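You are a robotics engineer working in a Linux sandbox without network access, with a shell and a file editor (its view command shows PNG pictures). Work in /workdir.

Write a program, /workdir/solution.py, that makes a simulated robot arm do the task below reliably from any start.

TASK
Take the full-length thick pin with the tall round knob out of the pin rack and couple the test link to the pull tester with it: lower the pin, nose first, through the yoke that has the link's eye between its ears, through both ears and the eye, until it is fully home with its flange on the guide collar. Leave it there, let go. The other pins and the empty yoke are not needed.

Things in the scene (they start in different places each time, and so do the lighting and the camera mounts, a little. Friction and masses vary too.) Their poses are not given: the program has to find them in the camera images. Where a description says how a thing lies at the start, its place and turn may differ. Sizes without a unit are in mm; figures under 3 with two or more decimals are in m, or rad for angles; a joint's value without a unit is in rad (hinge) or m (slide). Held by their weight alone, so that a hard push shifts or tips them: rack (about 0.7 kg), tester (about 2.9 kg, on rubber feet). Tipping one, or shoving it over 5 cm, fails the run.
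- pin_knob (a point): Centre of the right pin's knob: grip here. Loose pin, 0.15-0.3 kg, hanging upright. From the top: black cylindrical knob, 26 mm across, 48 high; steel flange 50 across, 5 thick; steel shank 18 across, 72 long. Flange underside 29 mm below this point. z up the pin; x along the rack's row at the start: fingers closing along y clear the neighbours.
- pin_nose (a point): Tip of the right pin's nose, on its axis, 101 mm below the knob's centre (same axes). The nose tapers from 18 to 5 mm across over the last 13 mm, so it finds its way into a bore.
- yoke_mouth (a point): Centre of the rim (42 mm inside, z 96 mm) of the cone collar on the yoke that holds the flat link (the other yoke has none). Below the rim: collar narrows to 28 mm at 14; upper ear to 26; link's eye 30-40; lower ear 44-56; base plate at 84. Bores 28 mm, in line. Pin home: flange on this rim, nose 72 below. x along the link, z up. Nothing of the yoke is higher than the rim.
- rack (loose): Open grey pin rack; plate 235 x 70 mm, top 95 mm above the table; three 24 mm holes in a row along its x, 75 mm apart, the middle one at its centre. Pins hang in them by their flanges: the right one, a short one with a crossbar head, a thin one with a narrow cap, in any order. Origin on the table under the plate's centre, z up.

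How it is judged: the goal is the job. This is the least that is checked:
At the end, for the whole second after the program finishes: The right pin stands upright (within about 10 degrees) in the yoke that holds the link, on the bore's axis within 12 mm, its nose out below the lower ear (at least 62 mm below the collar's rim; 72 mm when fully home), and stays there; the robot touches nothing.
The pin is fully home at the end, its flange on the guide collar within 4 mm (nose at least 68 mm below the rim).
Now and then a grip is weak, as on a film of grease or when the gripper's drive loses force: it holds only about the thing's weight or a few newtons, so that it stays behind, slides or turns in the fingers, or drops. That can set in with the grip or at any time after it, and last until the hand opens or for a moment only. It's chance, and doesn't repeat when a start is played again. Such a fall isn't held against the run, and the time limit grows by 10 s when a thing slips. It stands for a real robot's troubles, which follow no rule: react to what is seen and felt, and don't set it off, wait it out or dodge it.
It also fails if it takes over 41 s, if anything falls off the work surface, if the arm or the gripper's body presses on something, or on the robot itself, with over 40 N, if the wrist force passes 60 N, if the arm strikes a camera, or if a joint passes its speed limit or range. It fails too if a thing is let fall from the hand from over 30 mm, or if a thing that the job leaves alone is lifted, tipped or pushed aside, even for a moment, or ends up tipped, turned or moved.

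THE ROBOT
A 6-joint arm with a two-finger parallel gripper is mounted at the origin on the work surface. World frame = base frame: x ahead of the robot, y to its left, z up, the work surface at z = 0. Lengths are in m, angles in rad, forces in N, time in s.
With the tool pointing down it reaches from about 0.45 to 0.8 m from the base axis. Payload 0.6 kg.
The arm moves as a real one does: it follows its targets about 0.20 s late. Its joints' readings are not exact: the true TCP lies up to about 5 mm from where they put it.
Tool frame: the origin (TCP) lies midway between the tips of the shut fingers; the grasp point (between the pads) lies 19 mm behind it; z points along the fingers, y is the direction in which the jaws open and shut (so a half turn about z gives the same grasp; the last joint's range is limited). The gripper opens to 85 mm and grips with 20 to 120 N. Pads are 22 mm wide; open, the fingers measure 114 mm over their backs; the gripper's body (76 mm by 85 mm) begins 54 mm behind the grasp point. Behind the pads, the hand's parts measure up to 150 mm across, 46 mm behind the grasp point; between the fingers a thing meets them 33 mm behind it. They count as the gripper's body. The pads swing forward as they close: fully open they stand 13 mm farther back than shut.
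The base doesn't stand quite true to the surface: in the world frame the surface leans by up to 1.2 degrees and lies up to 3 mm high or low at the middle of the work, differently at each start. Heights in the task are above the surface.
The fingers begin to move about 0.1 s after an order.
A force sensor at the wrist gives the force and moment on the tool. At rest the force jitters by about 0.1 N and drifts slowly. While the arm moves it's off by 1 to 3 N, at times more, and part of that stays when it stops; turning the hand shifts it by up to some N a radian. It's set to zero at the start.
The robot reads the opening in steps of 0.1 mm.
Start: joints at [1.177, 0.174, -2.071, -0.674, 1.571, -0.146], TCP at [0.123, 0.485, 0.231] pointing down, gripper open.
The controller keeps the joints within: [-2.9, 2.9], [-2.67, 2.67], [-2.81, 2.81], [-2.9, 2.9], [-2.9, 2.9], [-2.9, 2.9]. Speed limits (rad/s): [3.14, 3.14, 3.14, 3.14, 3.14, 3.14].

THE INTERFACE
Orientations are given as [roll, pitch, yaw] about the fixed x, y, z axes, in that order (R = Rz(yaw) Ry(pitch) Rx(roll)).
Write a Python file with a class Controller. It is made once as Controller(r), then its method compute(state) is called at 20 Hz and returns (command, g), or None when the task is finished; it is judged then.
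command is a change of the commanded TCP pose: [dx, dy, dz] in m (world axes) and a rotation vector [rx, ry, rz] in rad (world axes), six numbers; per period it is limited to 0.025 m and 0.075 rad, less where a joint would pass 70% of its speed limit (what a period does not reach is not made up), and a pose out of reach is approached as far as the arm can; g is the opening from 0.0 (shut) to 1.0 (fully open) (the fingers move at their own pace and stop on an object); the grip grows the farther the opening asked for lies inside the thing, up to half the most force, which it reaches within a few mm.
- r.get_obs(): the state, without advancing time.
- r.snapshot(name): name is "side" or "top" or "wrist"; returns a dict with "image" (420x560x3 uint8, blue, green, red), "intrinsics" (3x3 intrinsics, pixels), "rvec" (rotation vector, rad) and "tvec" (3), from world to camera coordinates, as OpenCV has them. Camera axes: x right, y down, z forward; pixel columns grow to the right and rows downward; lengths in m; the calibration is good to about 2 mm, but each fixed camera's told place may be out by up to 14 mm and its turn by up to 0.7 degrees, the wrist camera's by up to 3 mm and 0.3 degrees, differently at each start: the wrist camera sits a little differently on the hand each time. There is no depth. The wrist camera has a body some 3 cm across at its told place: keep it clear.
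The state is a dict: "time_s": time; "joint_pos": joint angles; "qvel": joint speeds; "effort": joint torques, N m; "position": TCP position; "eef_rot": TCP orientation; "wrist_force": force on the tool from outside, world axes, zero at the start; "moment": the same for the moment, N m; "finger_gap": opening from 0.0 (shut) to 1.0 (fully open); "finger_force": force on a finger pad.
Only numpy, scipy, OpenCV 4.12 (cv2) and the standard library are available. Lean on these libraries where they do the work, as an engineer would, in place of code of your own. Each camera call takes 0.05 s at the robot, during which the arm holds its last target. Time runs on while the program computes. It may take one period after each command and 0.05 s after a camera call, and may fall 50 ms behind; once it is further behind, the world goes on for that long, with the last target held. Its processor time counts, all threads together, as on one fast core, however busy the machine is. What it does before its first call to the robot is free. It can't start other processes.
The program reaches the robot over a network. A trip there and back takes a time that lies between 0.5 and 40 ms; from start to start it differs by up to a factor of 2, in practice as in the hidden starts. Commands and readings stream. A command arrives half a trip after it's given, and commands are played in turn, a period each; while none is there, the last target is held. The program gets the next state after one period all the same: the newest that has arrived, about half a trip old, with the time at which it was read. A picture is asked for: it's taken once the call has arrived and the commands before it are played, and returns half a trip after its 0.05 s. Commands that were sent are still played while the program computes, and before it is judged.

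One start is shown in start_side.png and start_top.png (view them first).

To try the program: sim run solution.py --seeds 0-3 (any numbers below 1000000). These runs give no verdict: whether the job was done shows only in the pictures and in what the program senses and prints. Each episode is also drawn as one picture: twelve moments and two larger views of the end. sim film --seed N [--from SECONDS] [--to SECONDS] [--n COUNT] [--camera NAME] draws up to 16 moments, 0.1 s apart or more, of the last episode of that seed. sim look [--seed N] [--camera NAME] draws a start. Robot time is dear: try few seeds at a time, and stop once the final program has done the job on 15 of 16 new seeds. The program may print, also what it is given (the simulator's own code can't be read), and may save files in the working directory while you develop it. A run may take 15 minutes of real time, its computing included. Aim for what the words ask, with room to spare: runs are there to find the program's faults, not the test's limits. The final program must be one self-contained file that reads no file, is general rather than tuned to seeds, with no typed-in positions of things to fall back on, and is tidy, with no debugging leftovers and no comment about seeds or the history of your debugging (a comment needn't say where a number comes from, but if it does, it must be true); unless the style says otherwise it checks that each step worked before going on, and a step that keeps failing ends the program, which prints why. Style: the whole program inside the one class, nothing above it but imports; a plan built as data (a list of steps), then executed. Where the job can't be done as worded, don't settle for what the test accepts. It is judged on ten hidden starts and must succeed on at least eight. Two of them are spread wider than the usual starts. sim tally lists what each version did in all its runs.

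View /workdir/start_side.png

View /workdir/start_top.png

```bash
cd /workdir; ls -la; sim --help; sim run --help; sim look --help; sim film --help; nproc
```

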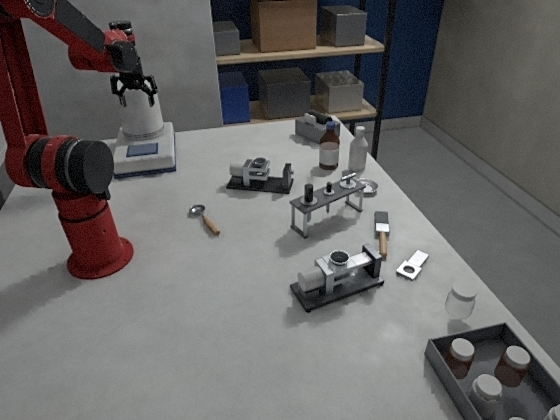

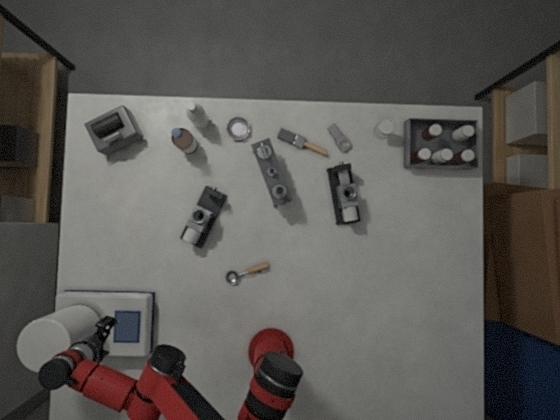

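```text
total 668
drwxr-xr-x  3 agent agent   4096 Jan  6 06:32 .
drwxr-xr-x 23 root  root    4096 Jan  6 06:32 ..
drwxr-xr-x  2 agent agent   4096 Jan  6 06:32 pics
-rw-r--r--  1 agent agent 337119 Jan  1  1970 start_side.png
-rw-r--r--  1 agent agent 331723 Jan  1  1970 start_top.png
usage: sim [-h] {run,look,film,tally} ...

positional arguments:
  {run,look,film,tally}

options:
  -h, --help            show this help message and exit
usage: sim run [-h] [--seeds SEEDS] [--film] program

positional arguments:
  program

options:
  -h, --help     show this help message and exit
  --seeds SEEDS
  --film
usage: sim look [-h] [--seed SEED] [--camera CAMERA]

options:
  -h, --help       show this help message and exit
  --seed SEED
  --camera CAMERA
usage: sim film [-h] [--seed SEED] [--from START] [--to STOP] [--n N]
                [--camera CAMERA]

options:
  -h, --help       show this help message and exit
  --seed SEED
  --from START
  --to STOP
  --n N
  --camera CAMERA
4
```

```bash
cd /workdir; for s in 0 1 2 3 4 5; do sim look --seed $s; done; sim look --seed 0 --camera wrist; ls pics; python3 -c "import cv2,scipy,sys;print(cv2.__version__,scipy.__version__,sys.version)"; pip list 2>/dev/null
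```

```text
picture: /workdir/pics/look_1.png
picture: /workdir/pics/look_2.png
picture: /workdir/pics/look_3.png
picture: /workdir/pics/look_4.png
picture: /workdir/pics/look_5.png
picture: /workdir/pics/look_6.png
picture: /workdir/pics/look_7.png
look_1.png
look_2.png
look_3.png
look_4.png
look_5.png
look_6.png
look_7.png
4.12.0 1.16.1 3.13.15 (main, Aug  5 2026, 12:25:43) [GCC 15.3.0]
```

```bash
cd /workdir; python3 -c "
import cv2,numpy as np
I=[cv2.imread(f'pics/look_{i}.png') for i in range(1,8)]
print([i.shape for i in I])
"
```

View /workdir/pics/look_1.png

View /workdir/pics/look_7.png

```text
[(420, 560, 3), (420, 560, 3), (420, 560, 3), (420, 560, 3), (420, 560, 3), (420, 560, 3), (420, 560, 3)]
```

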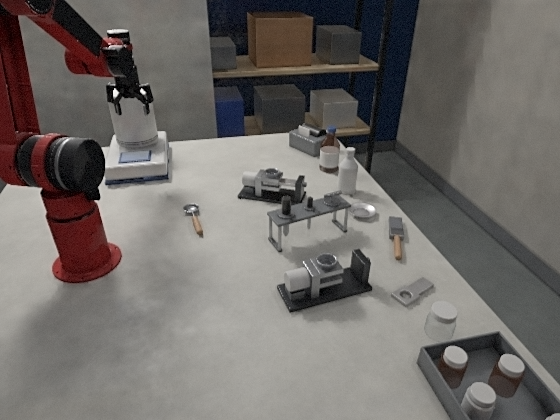

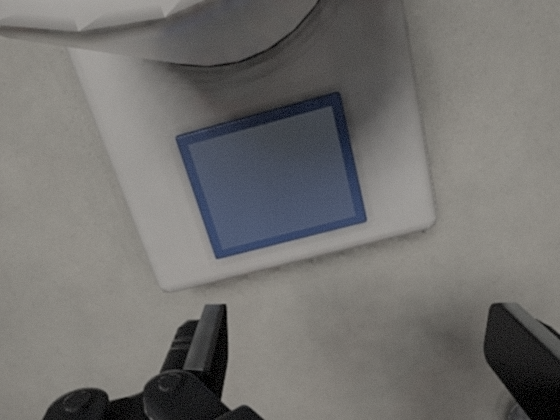

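```bash
cd /workdir; mkdir -p dev; for s in 0 1 2 3 4 5 6 7 8 9 10 11; do sim look --seed $s --camera top; done >/dev/null; python3 -c "
import cv2,numpy as np
I=[cv2.resize(cv2.imread(f'pics/look_{i}.png')[70:310,120:440],None,fx=1.5,fy=1.5,interpolation=cv2.INTER_CUBIC) for i in range(8,20)]
cv2.imwrite('dev/m.png',np.vstack([np.hstack(I[i*4:i*4+4]) for i in range(3)]))
"
cat > dev/p0.py <<'E'
import numpy as np, cv2
from scipy.spatial.transform import Rotation as Ro
np.set_printoptions(precision=4,suppress=True)
class Controller:
    def __init__(s,r): s.r=r
    def compute(s,st):
        print(st)
        for n in ('side','top','wrist'):
            c=s.r.snapshot(n); R=cv2.Rodrigues(np.array(c['rvec']))[0]; p=-R.T@np.ravel(c['tvec'])
            print(n,c.keys(),c['intrinsics'],R.T,p)
        Rt=Ro.from_euler('xyz',st['eef_rot']).as_matrix()
        print(Rt, Rt.T@R.T, Rt.T@(p-st['position']))
        print(s.r.get_obs())
        return None
E
sim run dev/p0.py --seeds 0
```

View /workdir/dev/m.png

```text
seed 0: ran (1.46 s)
  peaks (forces smoothed over 0.04 s; joint_speed as a share of its limit): {'wrist_N': 0.04, 'joint_speed': 0.0}
  printed:
    {'time_s': 0.0, 'joint_pos': array([ 1.1767,  0.1737, -2.0709, -0.6687,  1.5708, -0.1462]), 'qvel': array([ 0.0022, -0.0014, -0.0027, -0.0013, -0.0024, -0.0002]), 'effort': array([ -0.0615, -24.5952,  17.2927,  -4.6036,  -0.0138,   0.0109]), 'position': array([0.1226, 0.4835, 0.2302]), 'eef_rot': array([-3.1408,  0.0051,  1.3221]), 'wrist_force': array([0., 0., 0.]), 'moment': array([-0.    , -0.0006,  0.0004]), 'finger_force': 0.0, 'finger_gap': 1.0003278688524588}
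    side dict_keys(['image', 'intrinsics', 'rvec', 'tvec']) [[408.4038   0.     285.6679]
     [  0.     408.4038 209.8166]
     [  0.       0.       1.    ]] [[ 0.9723 -0.1227  0.1991]
     [-0.2339 -0.5037  0.8316]
     [-0.0017 -0.8551 -0.5185]] [ 0.3097 -0.9631  0.6879]
    top dict_keys(['image', 'intrinsics', 'rvec', 'tvec']) [[331.7774   0.     276.9886]
     [  0.     331.7774 210.2413]
     [  0.       0.       1.    ]] [[-0.013  -0.9979  0.0638]
     [-0.9999  0.0136  0.0087]
     [-0.0095 -0.0637 -0.9979]] [ 0.4686 -0.0266  1.2414]
    wrist dict_keys(['image', 'intrinsics', 'rvec', 'tvec']) [[438.2668   0.     278.9461]
     [  0.     438.2668 221.0877]
     [  0.       0.       1.    ]] [[ 0.969  -0.2357 -0.0735]
     [-0.2469 -0.9256 -0.287 ]
     [-0.0004  0.2963 -0.9551]] [0.1165 0.5621 0.3727]
    [[ 0.2462  0.9692 -0.002 ]
     [ 0.9692 -0.2462 -0.0047]
     [-0.0051 -0.0008 -1.    ]] [[-0.0007 -0.9566 -0.2914]
     [ 1.     -0.0008  0.0001]
     [-0.0004 -0.2914  0.9566]] [ 0.0739 -0.0255 -0.1429]
    {'time_s': 0.1583, 'joint_pos': array([ 1.1767,  0.1737, -2.0709, -0.6687,  1.5708, -0.1462]), 'qvel': array([-0.0013, -0.0018, -0.0023, -0.0016,  0.0009, -0.0008]), 'effort': array([ -0.0575, -24.6707,  17.2867,  -4.5875,  -0.0025,  -0.015 ]), 'position': array([0.1226, 0.4835, 0.2302]), 'eef_rot': array([-3.1408,  0.005 ,  1.322 ]), 'wrist_force': array([-0.1168,  0.0776, -0.1429]), 'moment': array([-0.0087, -0.0005, -0.008 ]), 'finger_force': 0.0, 'finger_gap': 1.0003278688524588}
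1 run
```

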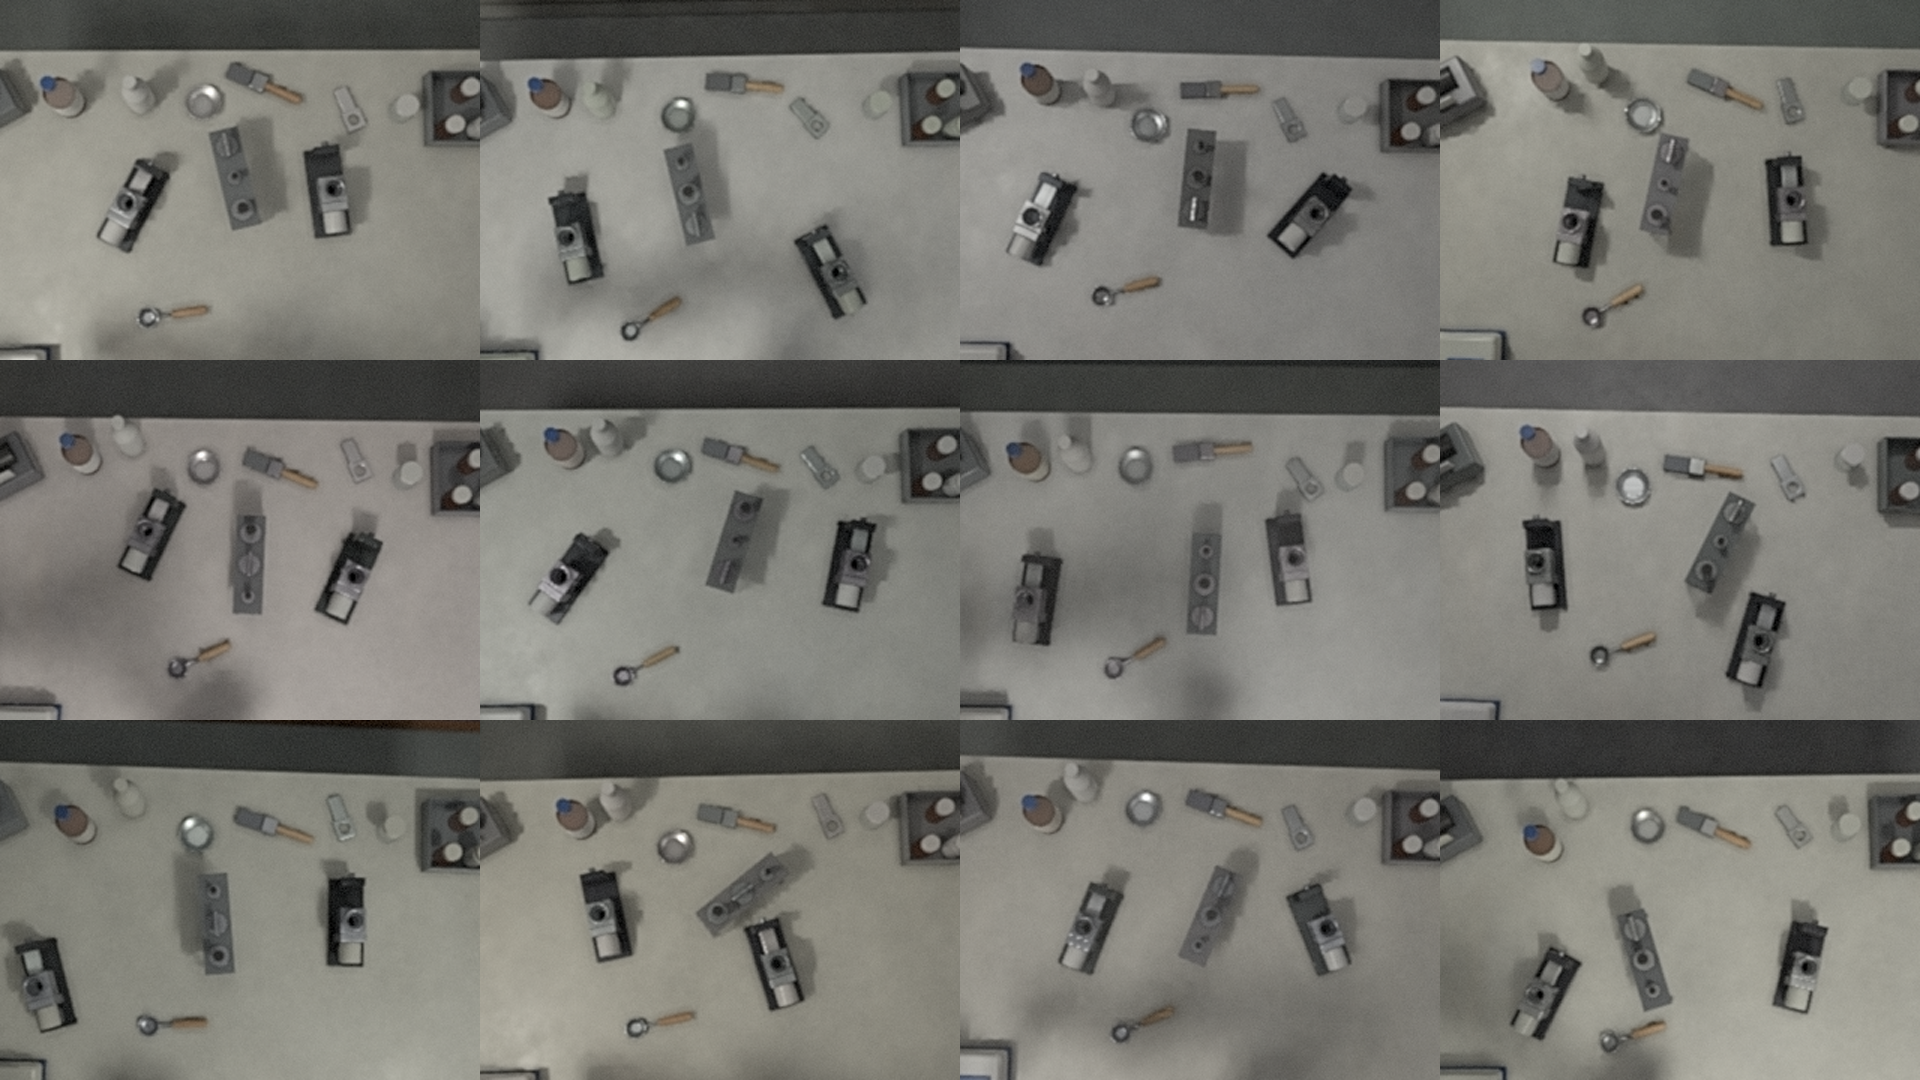

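```bash
cd /workdir; cat > dev/p1.py <<'E'
import numpy as np, cv2, pickle
from scipy.spatial.transform import Rotation as Ro
np.set_printoptions(precision=4,suppress=True)
class Controller:
    def __init__(s,r): s.r=r; s.g=s.run(); s.shots=[]; s.log=[]
    def compute(s,st):
        s.st=st
        s.log.append((st,getattr(s,'p',None)))
        try: return next(s.g)
        except StopIteration:
            pickle.dump((s.shots,s.log),open('/workdir/dev/p1.pkl','wb')); return None
    def snap(s,n):
        c=s.r.snapshot(n); c['st']=s.st; c['name']=n; s.shots.append(c); return c
    def move(s,p,R,T):
        p0,R0=s.p.copy(),s.R; rv=(R*R0.inv()).as_rotvec(); n=int(T*20); u0=0
        for i in range(1,n+1):
            t=i/n; u=t*t*(3-2*t); d=u-u0; u0=u
            s.p=p0+u*(p-p0)
            yield np.r_[d*(p-p0),d*rv],1.0
        s.R=R
        for i in range(12): yield np.zeros(6),1.0
        print(round(s.st['time_s'],2),p,s.st['position']-p,(Ro.from_euler('xyz',s.st['eef_rot'])*R.inv()).as_rotvec(),s.st['joint_pos'],s.st['wrist_force'])
    def run(s):
        s.p=s.st['position'].copy(); s.R=Ro.from_euler('xyz',s.st['eef_rot'])
        c=s.snap('top'); s.snap('side')
        R=cv2.Rodrigues(np.array(c['rvec']))[0]; o=-R.T@np.ravel(c['tvec'])
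        def bp(u,v,z):
            d=R.T@np.linalg.inv(c['intrinsics'])@[u,v,1]; return o+d*(z-o[2])/d[2]
        D=lambda y,p=0,r=0:Ro.from_euler('xyz',[np.pi+r,p,y])
        P=[bp(204.7,205.3,.096),bp(281.3,208.7,.14),bp(342,195.3,.096)]
        print(P)
        yield from s.move(np.array([.45,.25,.35]),D(.3),1.5); s.snap('wrist')
        for q in P:
            yield from s.move(np.r_[q[:2],.25],D(0),1.2); s.snap('wrist')
            yield from s.move(np.r_[q[:2],.185],D(0),.6); s.snap('wrist')
            yield from s.move(np.r_[q[:2],.185],D(1.2),1.3); s.snap('wrist')
        yield from s.move(np.array([.55,0,.3]),D(0,-.8),1.5); s.snap('wrist')
        yield from s.move(np.array([.55,0,.3]),D(0,0,.6),1.5); s.snap('wrist')
        yield from s.move(np.array([.55,0,.38]),D(0,0,0),1.2); s.snap('wrist')
E
sim run dev/p1.py --seeds 0; python3 -c "
import pickle,cv2,numpy as np
S,L=pickle.load(open('dev/p1.pkl','rb'))
I=[s['image'] for s in S[3:]]
cv2.imwrite('dev/m.png',np.vstack([np.hstack(I[i*3:i*3+3]) for i in range(4)]))
"
```

View /workdir/dev/m.png

```text
seed 0: ran (24.88 s)
  peaks (forces smoothed over 0.04 s; joint_speed as a share of its limit): {'wrist_N': 1.16, 'joint_speed': 0.67}
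  printed:
    [array([0.5625, 0.234 , 0.096 ]), array([ 0.544 , -0.0314,  0.14  ]), array([ 0.5907, -0.2424,  0.096 ])]
    2.21 [0.45 0.25 0.35] [0.0001 0.0014 0.001 ] [ 0.0008 -0.0048  0.0007] [ 0.3689  0.059  -1.7401 -0.233   1.5698  0.0673] [ 3.1077 -2.6089 -0.2594]
    4.06 [0.5625 0.234  0.25  ] [0.0004 0.0012 0.0013] [-0.0007 -0.0054  0.0001] [ 0.2776  0.4125 -1.6501 -0.4967  1.5687  0.2766] [ 3.6963 -4.2662  0.0753]
    5.31 [0.5625 0.234  0.185 ] [0.0006 0.0012 0.0015] [-0.0006 -0.0057 -0.    ] [ 0.2775  0.5155 -1.7514 -0.7015  1.5687  0.2766] [ 3.7907 -4.5113 -0.1173]
    7.26 [0.5625 0.234  0.185 ] [0.0004 0.001  0.0009] [ 0.0042 -0.0024 -0.0003] [ 0.2753  0.5159 -1.7515 -0.7001  1.5742 -0.9253] [0.2924 0.0375 0.0577]
    9.12 [ 0.544  -0.0314  0.25  ] [0.0004 0.0015 0.0009] [-0.0006 -0.0048  0.0008] [-0.1882  0.2514 -1.8881 -0.5735  1.5711 -0.1898] [ 3.7005 -4.4652 -0.1262]
    10.37 [ 0.544  -0.0314  0.185 ] [0.0007 0.001  0.0015] [-0.001  -0.0058 -0.0001] [-0.1888  0.3746 -1.9957 -0.8053  1.5709 -0.1897] [ 3.7067 -4.4555  0.2087]
    12.32 [ 0.544  -0.0314  0.185 ] [0.0004 0.0011 0.001 ] [ 0.0043 -0.0024 -0.0003] [-0.1908  0.375  -1.993  -0.7988  1.5755 -1.3914] [ 0.6339 -0.0177 -0.1626]
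    14.17 [ 0.5907 -0.2424  0.25  ] [0.0004 0.0015 0.0009] [-0.0005 -0.0048  0.0006] [-0.5014  0.484  -1.5364 -0.454   1.5727 -0.5029] [ 3.6462 -3.8643  0.1176]
    15.43 [ 0.5907 -0.2424  0.185 ] [0.0006 0.001  0.0015] [-0.0012 -0.0056 -0.0001] [-0.5019  0.5786 -1.6363 -0.6496  1.5725 -0.5027] [ 3.97   -4.4868  0.3064]
    17.38 [ 0.5907 -0.2424  0.185 ] [0.0004 0.0011 0.0011] [ 0.0043 -0.0025 -0.0003] [-0.5031  0.5796 -1.6315 -0.6405  1.5758 -1.7037] [ 0.5979 -0.1893  0.0791]
    19.52 [0.55 0.   0.3 ] [0.0007 0.0008 0.0017] [-0.0008 -0.0063 -0.0009] [-0.1875  0.5465 -2.4384 -2.2117  1.7046 -0.1314] [ 2.9334 -4.6088  3.5307]
    21.68 [0.55 0.   0.3 ] [0.0001 0.0013 0.0006] [-0.0008 -0.0032 -0.0028] [-0.3608  0.2443 -1.6706 -0.112   2.1284 -0.4267] [ 3.7999 -4.0577 -0.2075]
    23.53 [0.55 0.   0.38] [0.0005 0.001  0.001 ] [-0.0005 -0.005  -0.0004] [-0.1302  0.1423 -1.5402 -0.1167  1.571  -0.1307] [ 3.7521 -3.9867 -0.2112]
seed 0 drawn, picture: /workdir/pics/film_2_0.png
1 run
```

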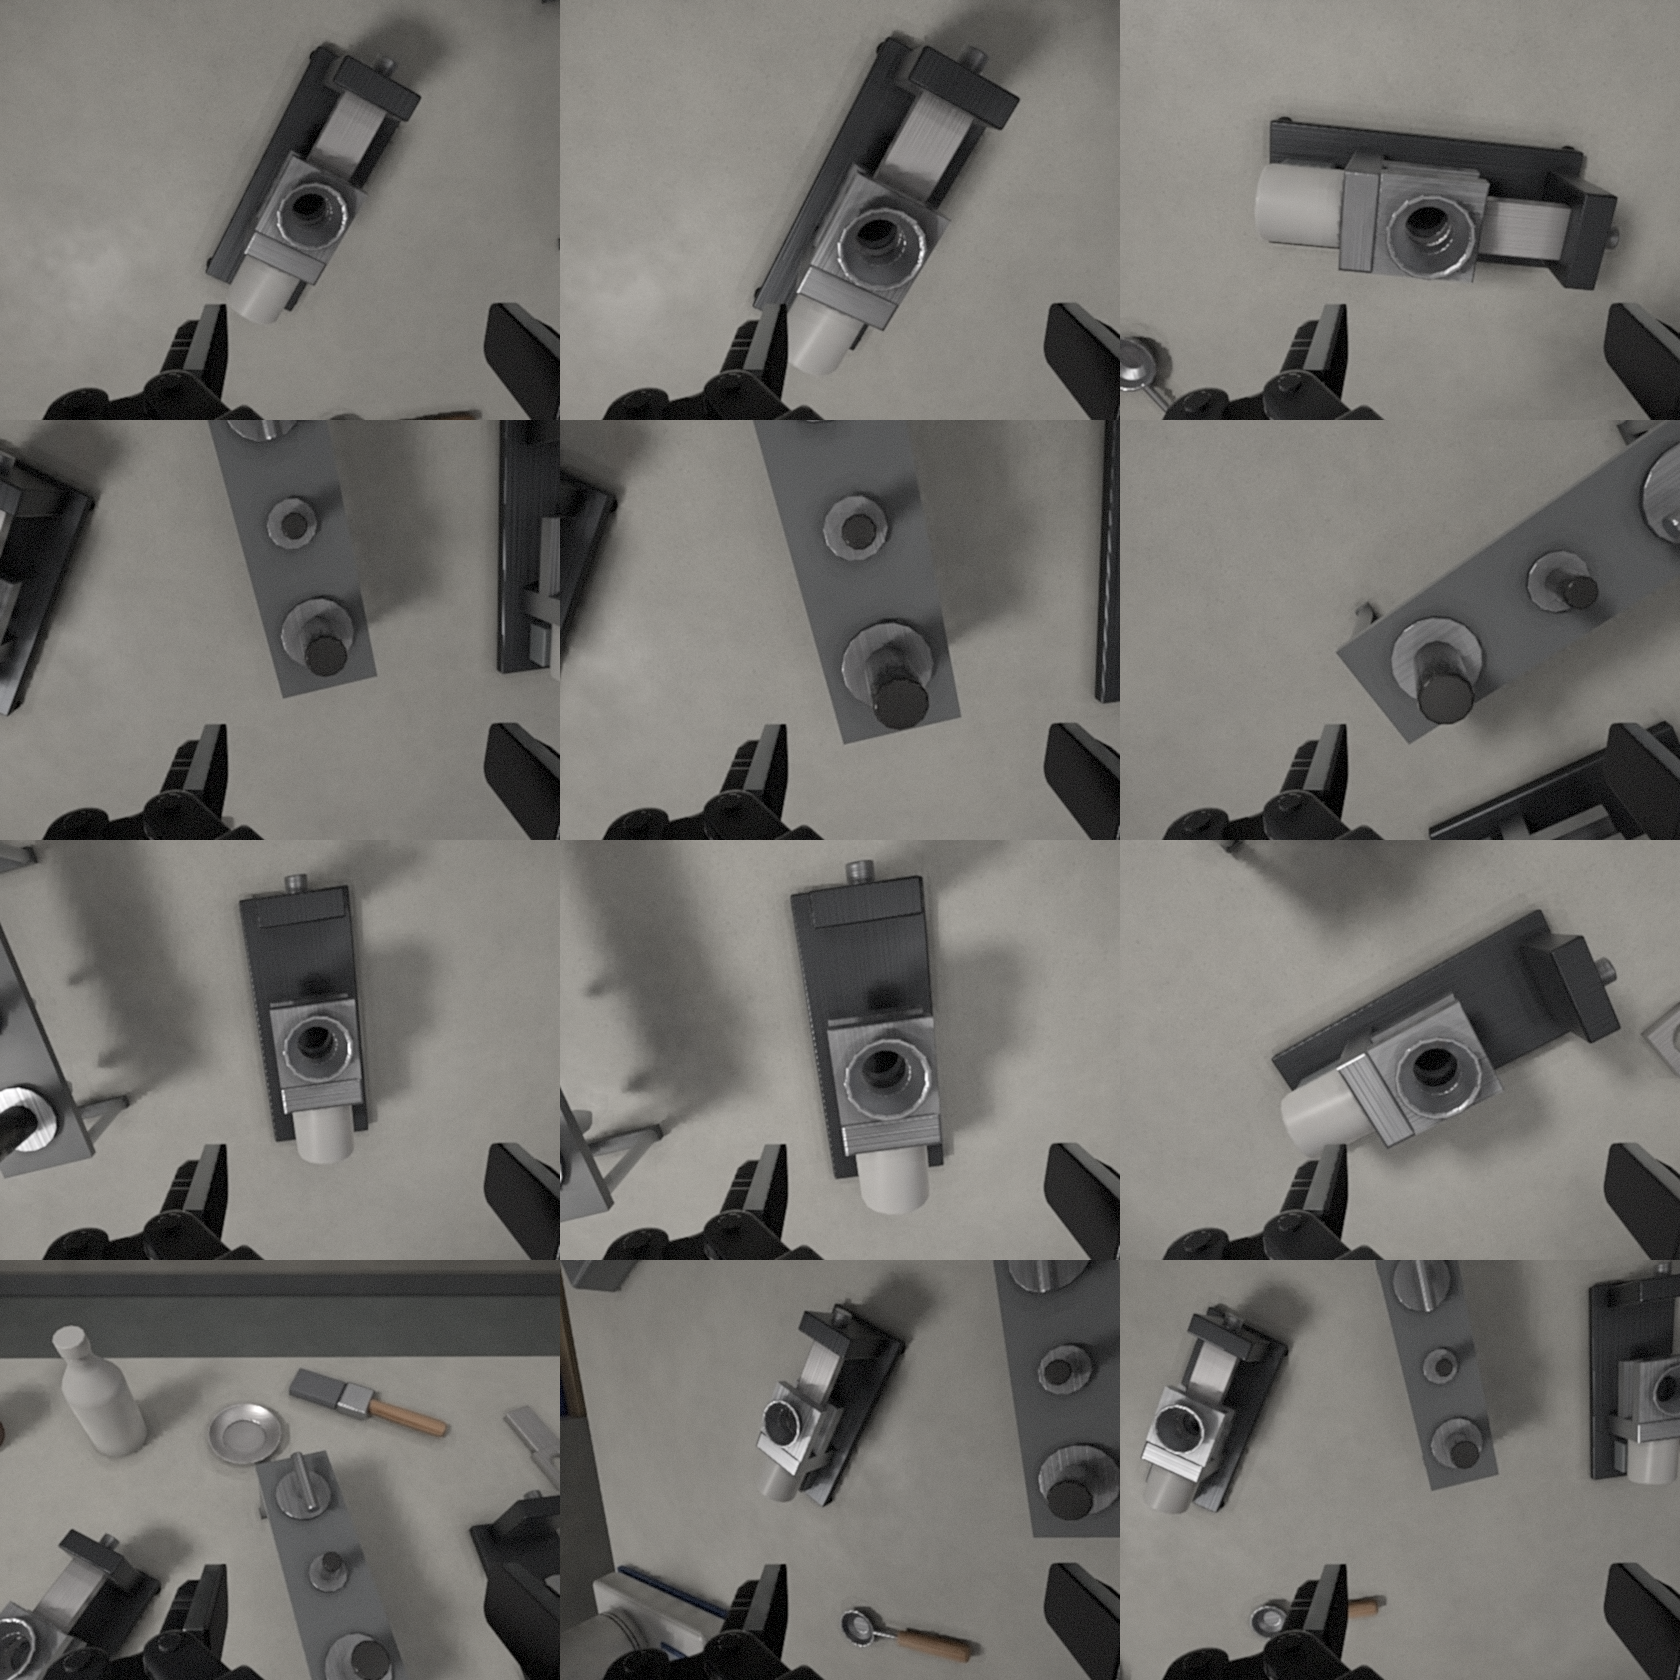

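```bash
cd /workdir; cat > dev/u.py <<'E'
import pickle,cv2,numpy as np
from scipy.spatial.transform import Rotation as Ro
np.set_printoptions(precision=4,suppress=True,linewidth=160)
def cam(c):
    R=cv2.Rodrigues(np.array(c['rvec'],float))[0]; return np.array(c['intrinsics']),R,np.ravel(c['tvec'])
def ortho(c,cx,cy,z,half,res,yaw=0):
    K,R,t=cam(c); n=int(2*half/res)
    ex=np.array([np.cos(yaw),np.sin(yaw),0]);ey=np.array([np.sin(yaw),-np.cos(yaw),0])
    o=np.array([cx,cy,z])-half*(ex+ey)
    H=K@np.c_[R@ex*res,R@ey*res,R@o+t]
    return cv2.warpPerspective(c['image'],H,(n,n),flags=cv2.INTER_CUBIC|cv2.WARP_INVERSE_MAP)
def bp(c,u,v,z):
    K,R,t=cam(c);o=-R.T@t;d=R.T@np.linalg.inv(K)@[u,v,1];return o+d*(z-o[2])/d[2]
def tri(obs):
    A=[];b=[]
    for c,u,v in obs:
        K,R,t=cam(c);o=-R.T@t;d=R.T@np.linalg.inv(K)@[u,v,1];d/=np.linalg.norm(d);M=np.eye(3)-np.outer(d,d);A.append(M);b.append(M@o)
    return np.linalg.lstsq(np.vstack(A),np.hstack(b),rcond=None)[0]
E
cat > dev/a.py <<'E'
from u import *
S,L=pickle.load(open('p1.pkl','rb'))
for c in S[2:]:
    K,R,t=cam(c);st=c['st'];Rt=Ro.from_euler('xyz',st['eef_rot']).as_matrix()
    print(Rt.T@(-R.T@t-st['position']),Ro.from_matrix(Rt.T@R.T).as_rotvec())
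def grid(im):
    for i in range(0,im.shape[0],40):
        cv2.line(im,(i,0),(i,8),(0,255,255));cv2.line(im,(0,i),(8,i),(0,255,255))
    return im
a=bp(S[4],321,250,.096);b=bp(S[10],327,238,.096);p=bp(S[7],326,245,.1);print(a,b,p)
I=[ortho(S[4],*a[:2],.096,.11,.00035,-.5),ortho(S[5],*a[:2],.096,.11,.00035,-.5),ortho(S[10],*b[:2],.096,.11,.00035,.08),ortho(S[7],*p[:2],.1,.11,.00035,.2),ortho(S[8],*p[:2],.1,.11,.00035,.2),ortho(S[14],p[0]+.075,p[1]+.015,.1,.11,.00035,.2)]
I=[cv2.convertScaleAbs(i,alpha=1.5) for i in I]
cv2.imwrite('m.png',np.vstack([np.hstack(I[:3]),np.hstack(I[3:])]))
# kinematics: product of exponentials
from scipy.optimize import least_squares
Q=np.array([s['joint_pos'] for s,_ in L])[::3];P=np.array([s['position'] for s,_ in L])[::3];Rr=Ro.from_euler('xyz',[s['eef_rot'] for s,_ in L][::3])
import itertools
ax=np.eye(3)
best=[]
for sg in itertools.product([1,-1],repeat=5):
  for a5 in (0,2):
    for a6 in (0,1,2):
        A=[ax[2],sg[0]*ax[1],sg[1]*ax[1],sg[2]*ax[1],sg[3]*ax[a5],sg[4]*ax[a6]]
        R=Ro.identity(len(Q))
        for i in range(6): R=R*Ro.from_rotvec(np.outer(Q[:,i],A[i]))
        E=R.inv()*Rr; best.append(((E*E[0].inv()).magnitude().max(),np.array(A),E[0].as_matrix()))
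best.sort(key=lambda x:x[0])
for b in best[:3]: print(b)
A=best[0][1];R=Ro.identity(len(Q));M=[np.tile(np.eye(3),(len(Q),1,1))]
for i in range(6): R=R*Ro.from_rotvec(np.outer(Q[:,i],A[i]));M.append(R.as_matrix())
M=np.concatenate(M,2).reshape(-1,21);x=np.linalg.lstsq(M,P.ravel(),rcond=1e-6)[0];print(x.reshape(7,3),np.abs(M@x-P.ravel()).max())
E
cd dev; python3 a.py
```

View /workdir/dev/m.png

View /workdir/pics/film_2_0.png

```text
[ 0.0739 -0.0255 -0.1428] [-0.2323 -0.232   1.5591]
[ 0.0739 -0.0255 -0.1429] [-0.2323 -0.2319  1.559 ]
[ 0.0739 -0.0255 -0.1429] [-0.2323 -0.232   1.5591]
[ 0.0739 -0.0255 -0.1429] [-0.2323 -0.232   1.5591]
[ 0.0739 -0.0255 -0.1429] [-0.2323 -0.2319  1.5591]
[ 0.0739 -0.0255 -0.1429] [-0.2323 -0.2319  1.559 ]
[ 0.0739 -0.0255 -0.1429] [-0.2323 -0.232   1.5591]
[ 0.0739 -0.0255 -0.1428] [-0.2323 -0.2319  1.5591]
[ 0.0739 -0.0255 -0.1428] [-0.2323 -0.232   1.559 ]
[ 0.0739 -0.0255 -0.1429] [-0.2323 -0.232   1.5591]
[ 0.0739 -0.0255 -0.1429] [-0.2323 -0.2319  1.5591]
[ 0.0739 -0.0255 -0.1429] [-0.2323 -0.2319  1.5591]
[ 0.0739 -0.0255 -0.1429] [-0.2323 -0.2319  1.559 ]
[0.5493 0.2367 0.096 ] [ 0.5846 -0.2431  0.096 ] [ 0.5353 -0.0312  0.1   ]
(np.float64(1.5182071523486657e-15), array([[ 0.,  0.,  1.],
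       [ 0.,  1.,  0.],
       [-0., -1., -0.],
       [ 0.,  1.,  0.],
       [ 0.,  0.,  1.],
       [-0., -1., -0.]]), array([[-0.0009, -1.    ,  0.    ],
       [ 0.    , -0.    , -1.    ],
       [ 1.    , -0.0009,  0.    ]]))
(np.float64(0.7833454079485599), array([[ 0.,  0.,  1.],
       [ 0.,  1.,  0.],
       [-0., -1., -0.],
       [ 0.,  1.,  0.],
       [ 1.,  0.,  0.],
       [ 1.,  0.,  0.]]), array([[-0.    ,  0.    ,  1.    ],
       [ 1.    , -0.0009,  0.    ],
       [ 0.0009,  1.    , -0.    ]]))
(np.float64(0.7833492072309229), array([[ 0.,  0.,  1.],
       [ 0.,  1.,  0.],
       [-0., -1., -0.],
       [ 0.,  1.,  0.],
       [-1., -0., -0.],
       [ 1.,  0.,  0.]]), array([[-0.    ,  0.    ,  1.    ],
       [-1.    ,  0.0009, -0.    ],
       [-0.0009, -1.    ,  0.    ]]))
[[ 0.      0.      0.1458]
 [-0.      0.0181  0.1458]
 [ 0.      0.0181  0.3564]
 [-0.      0.0181  0.2867]
 [ 0.      0.0181  0.1046]
 [ 0.     -0.1163  0.1046]
 [-0.     -0.1163 -0.    ]] 9.992007221626409e-16
```

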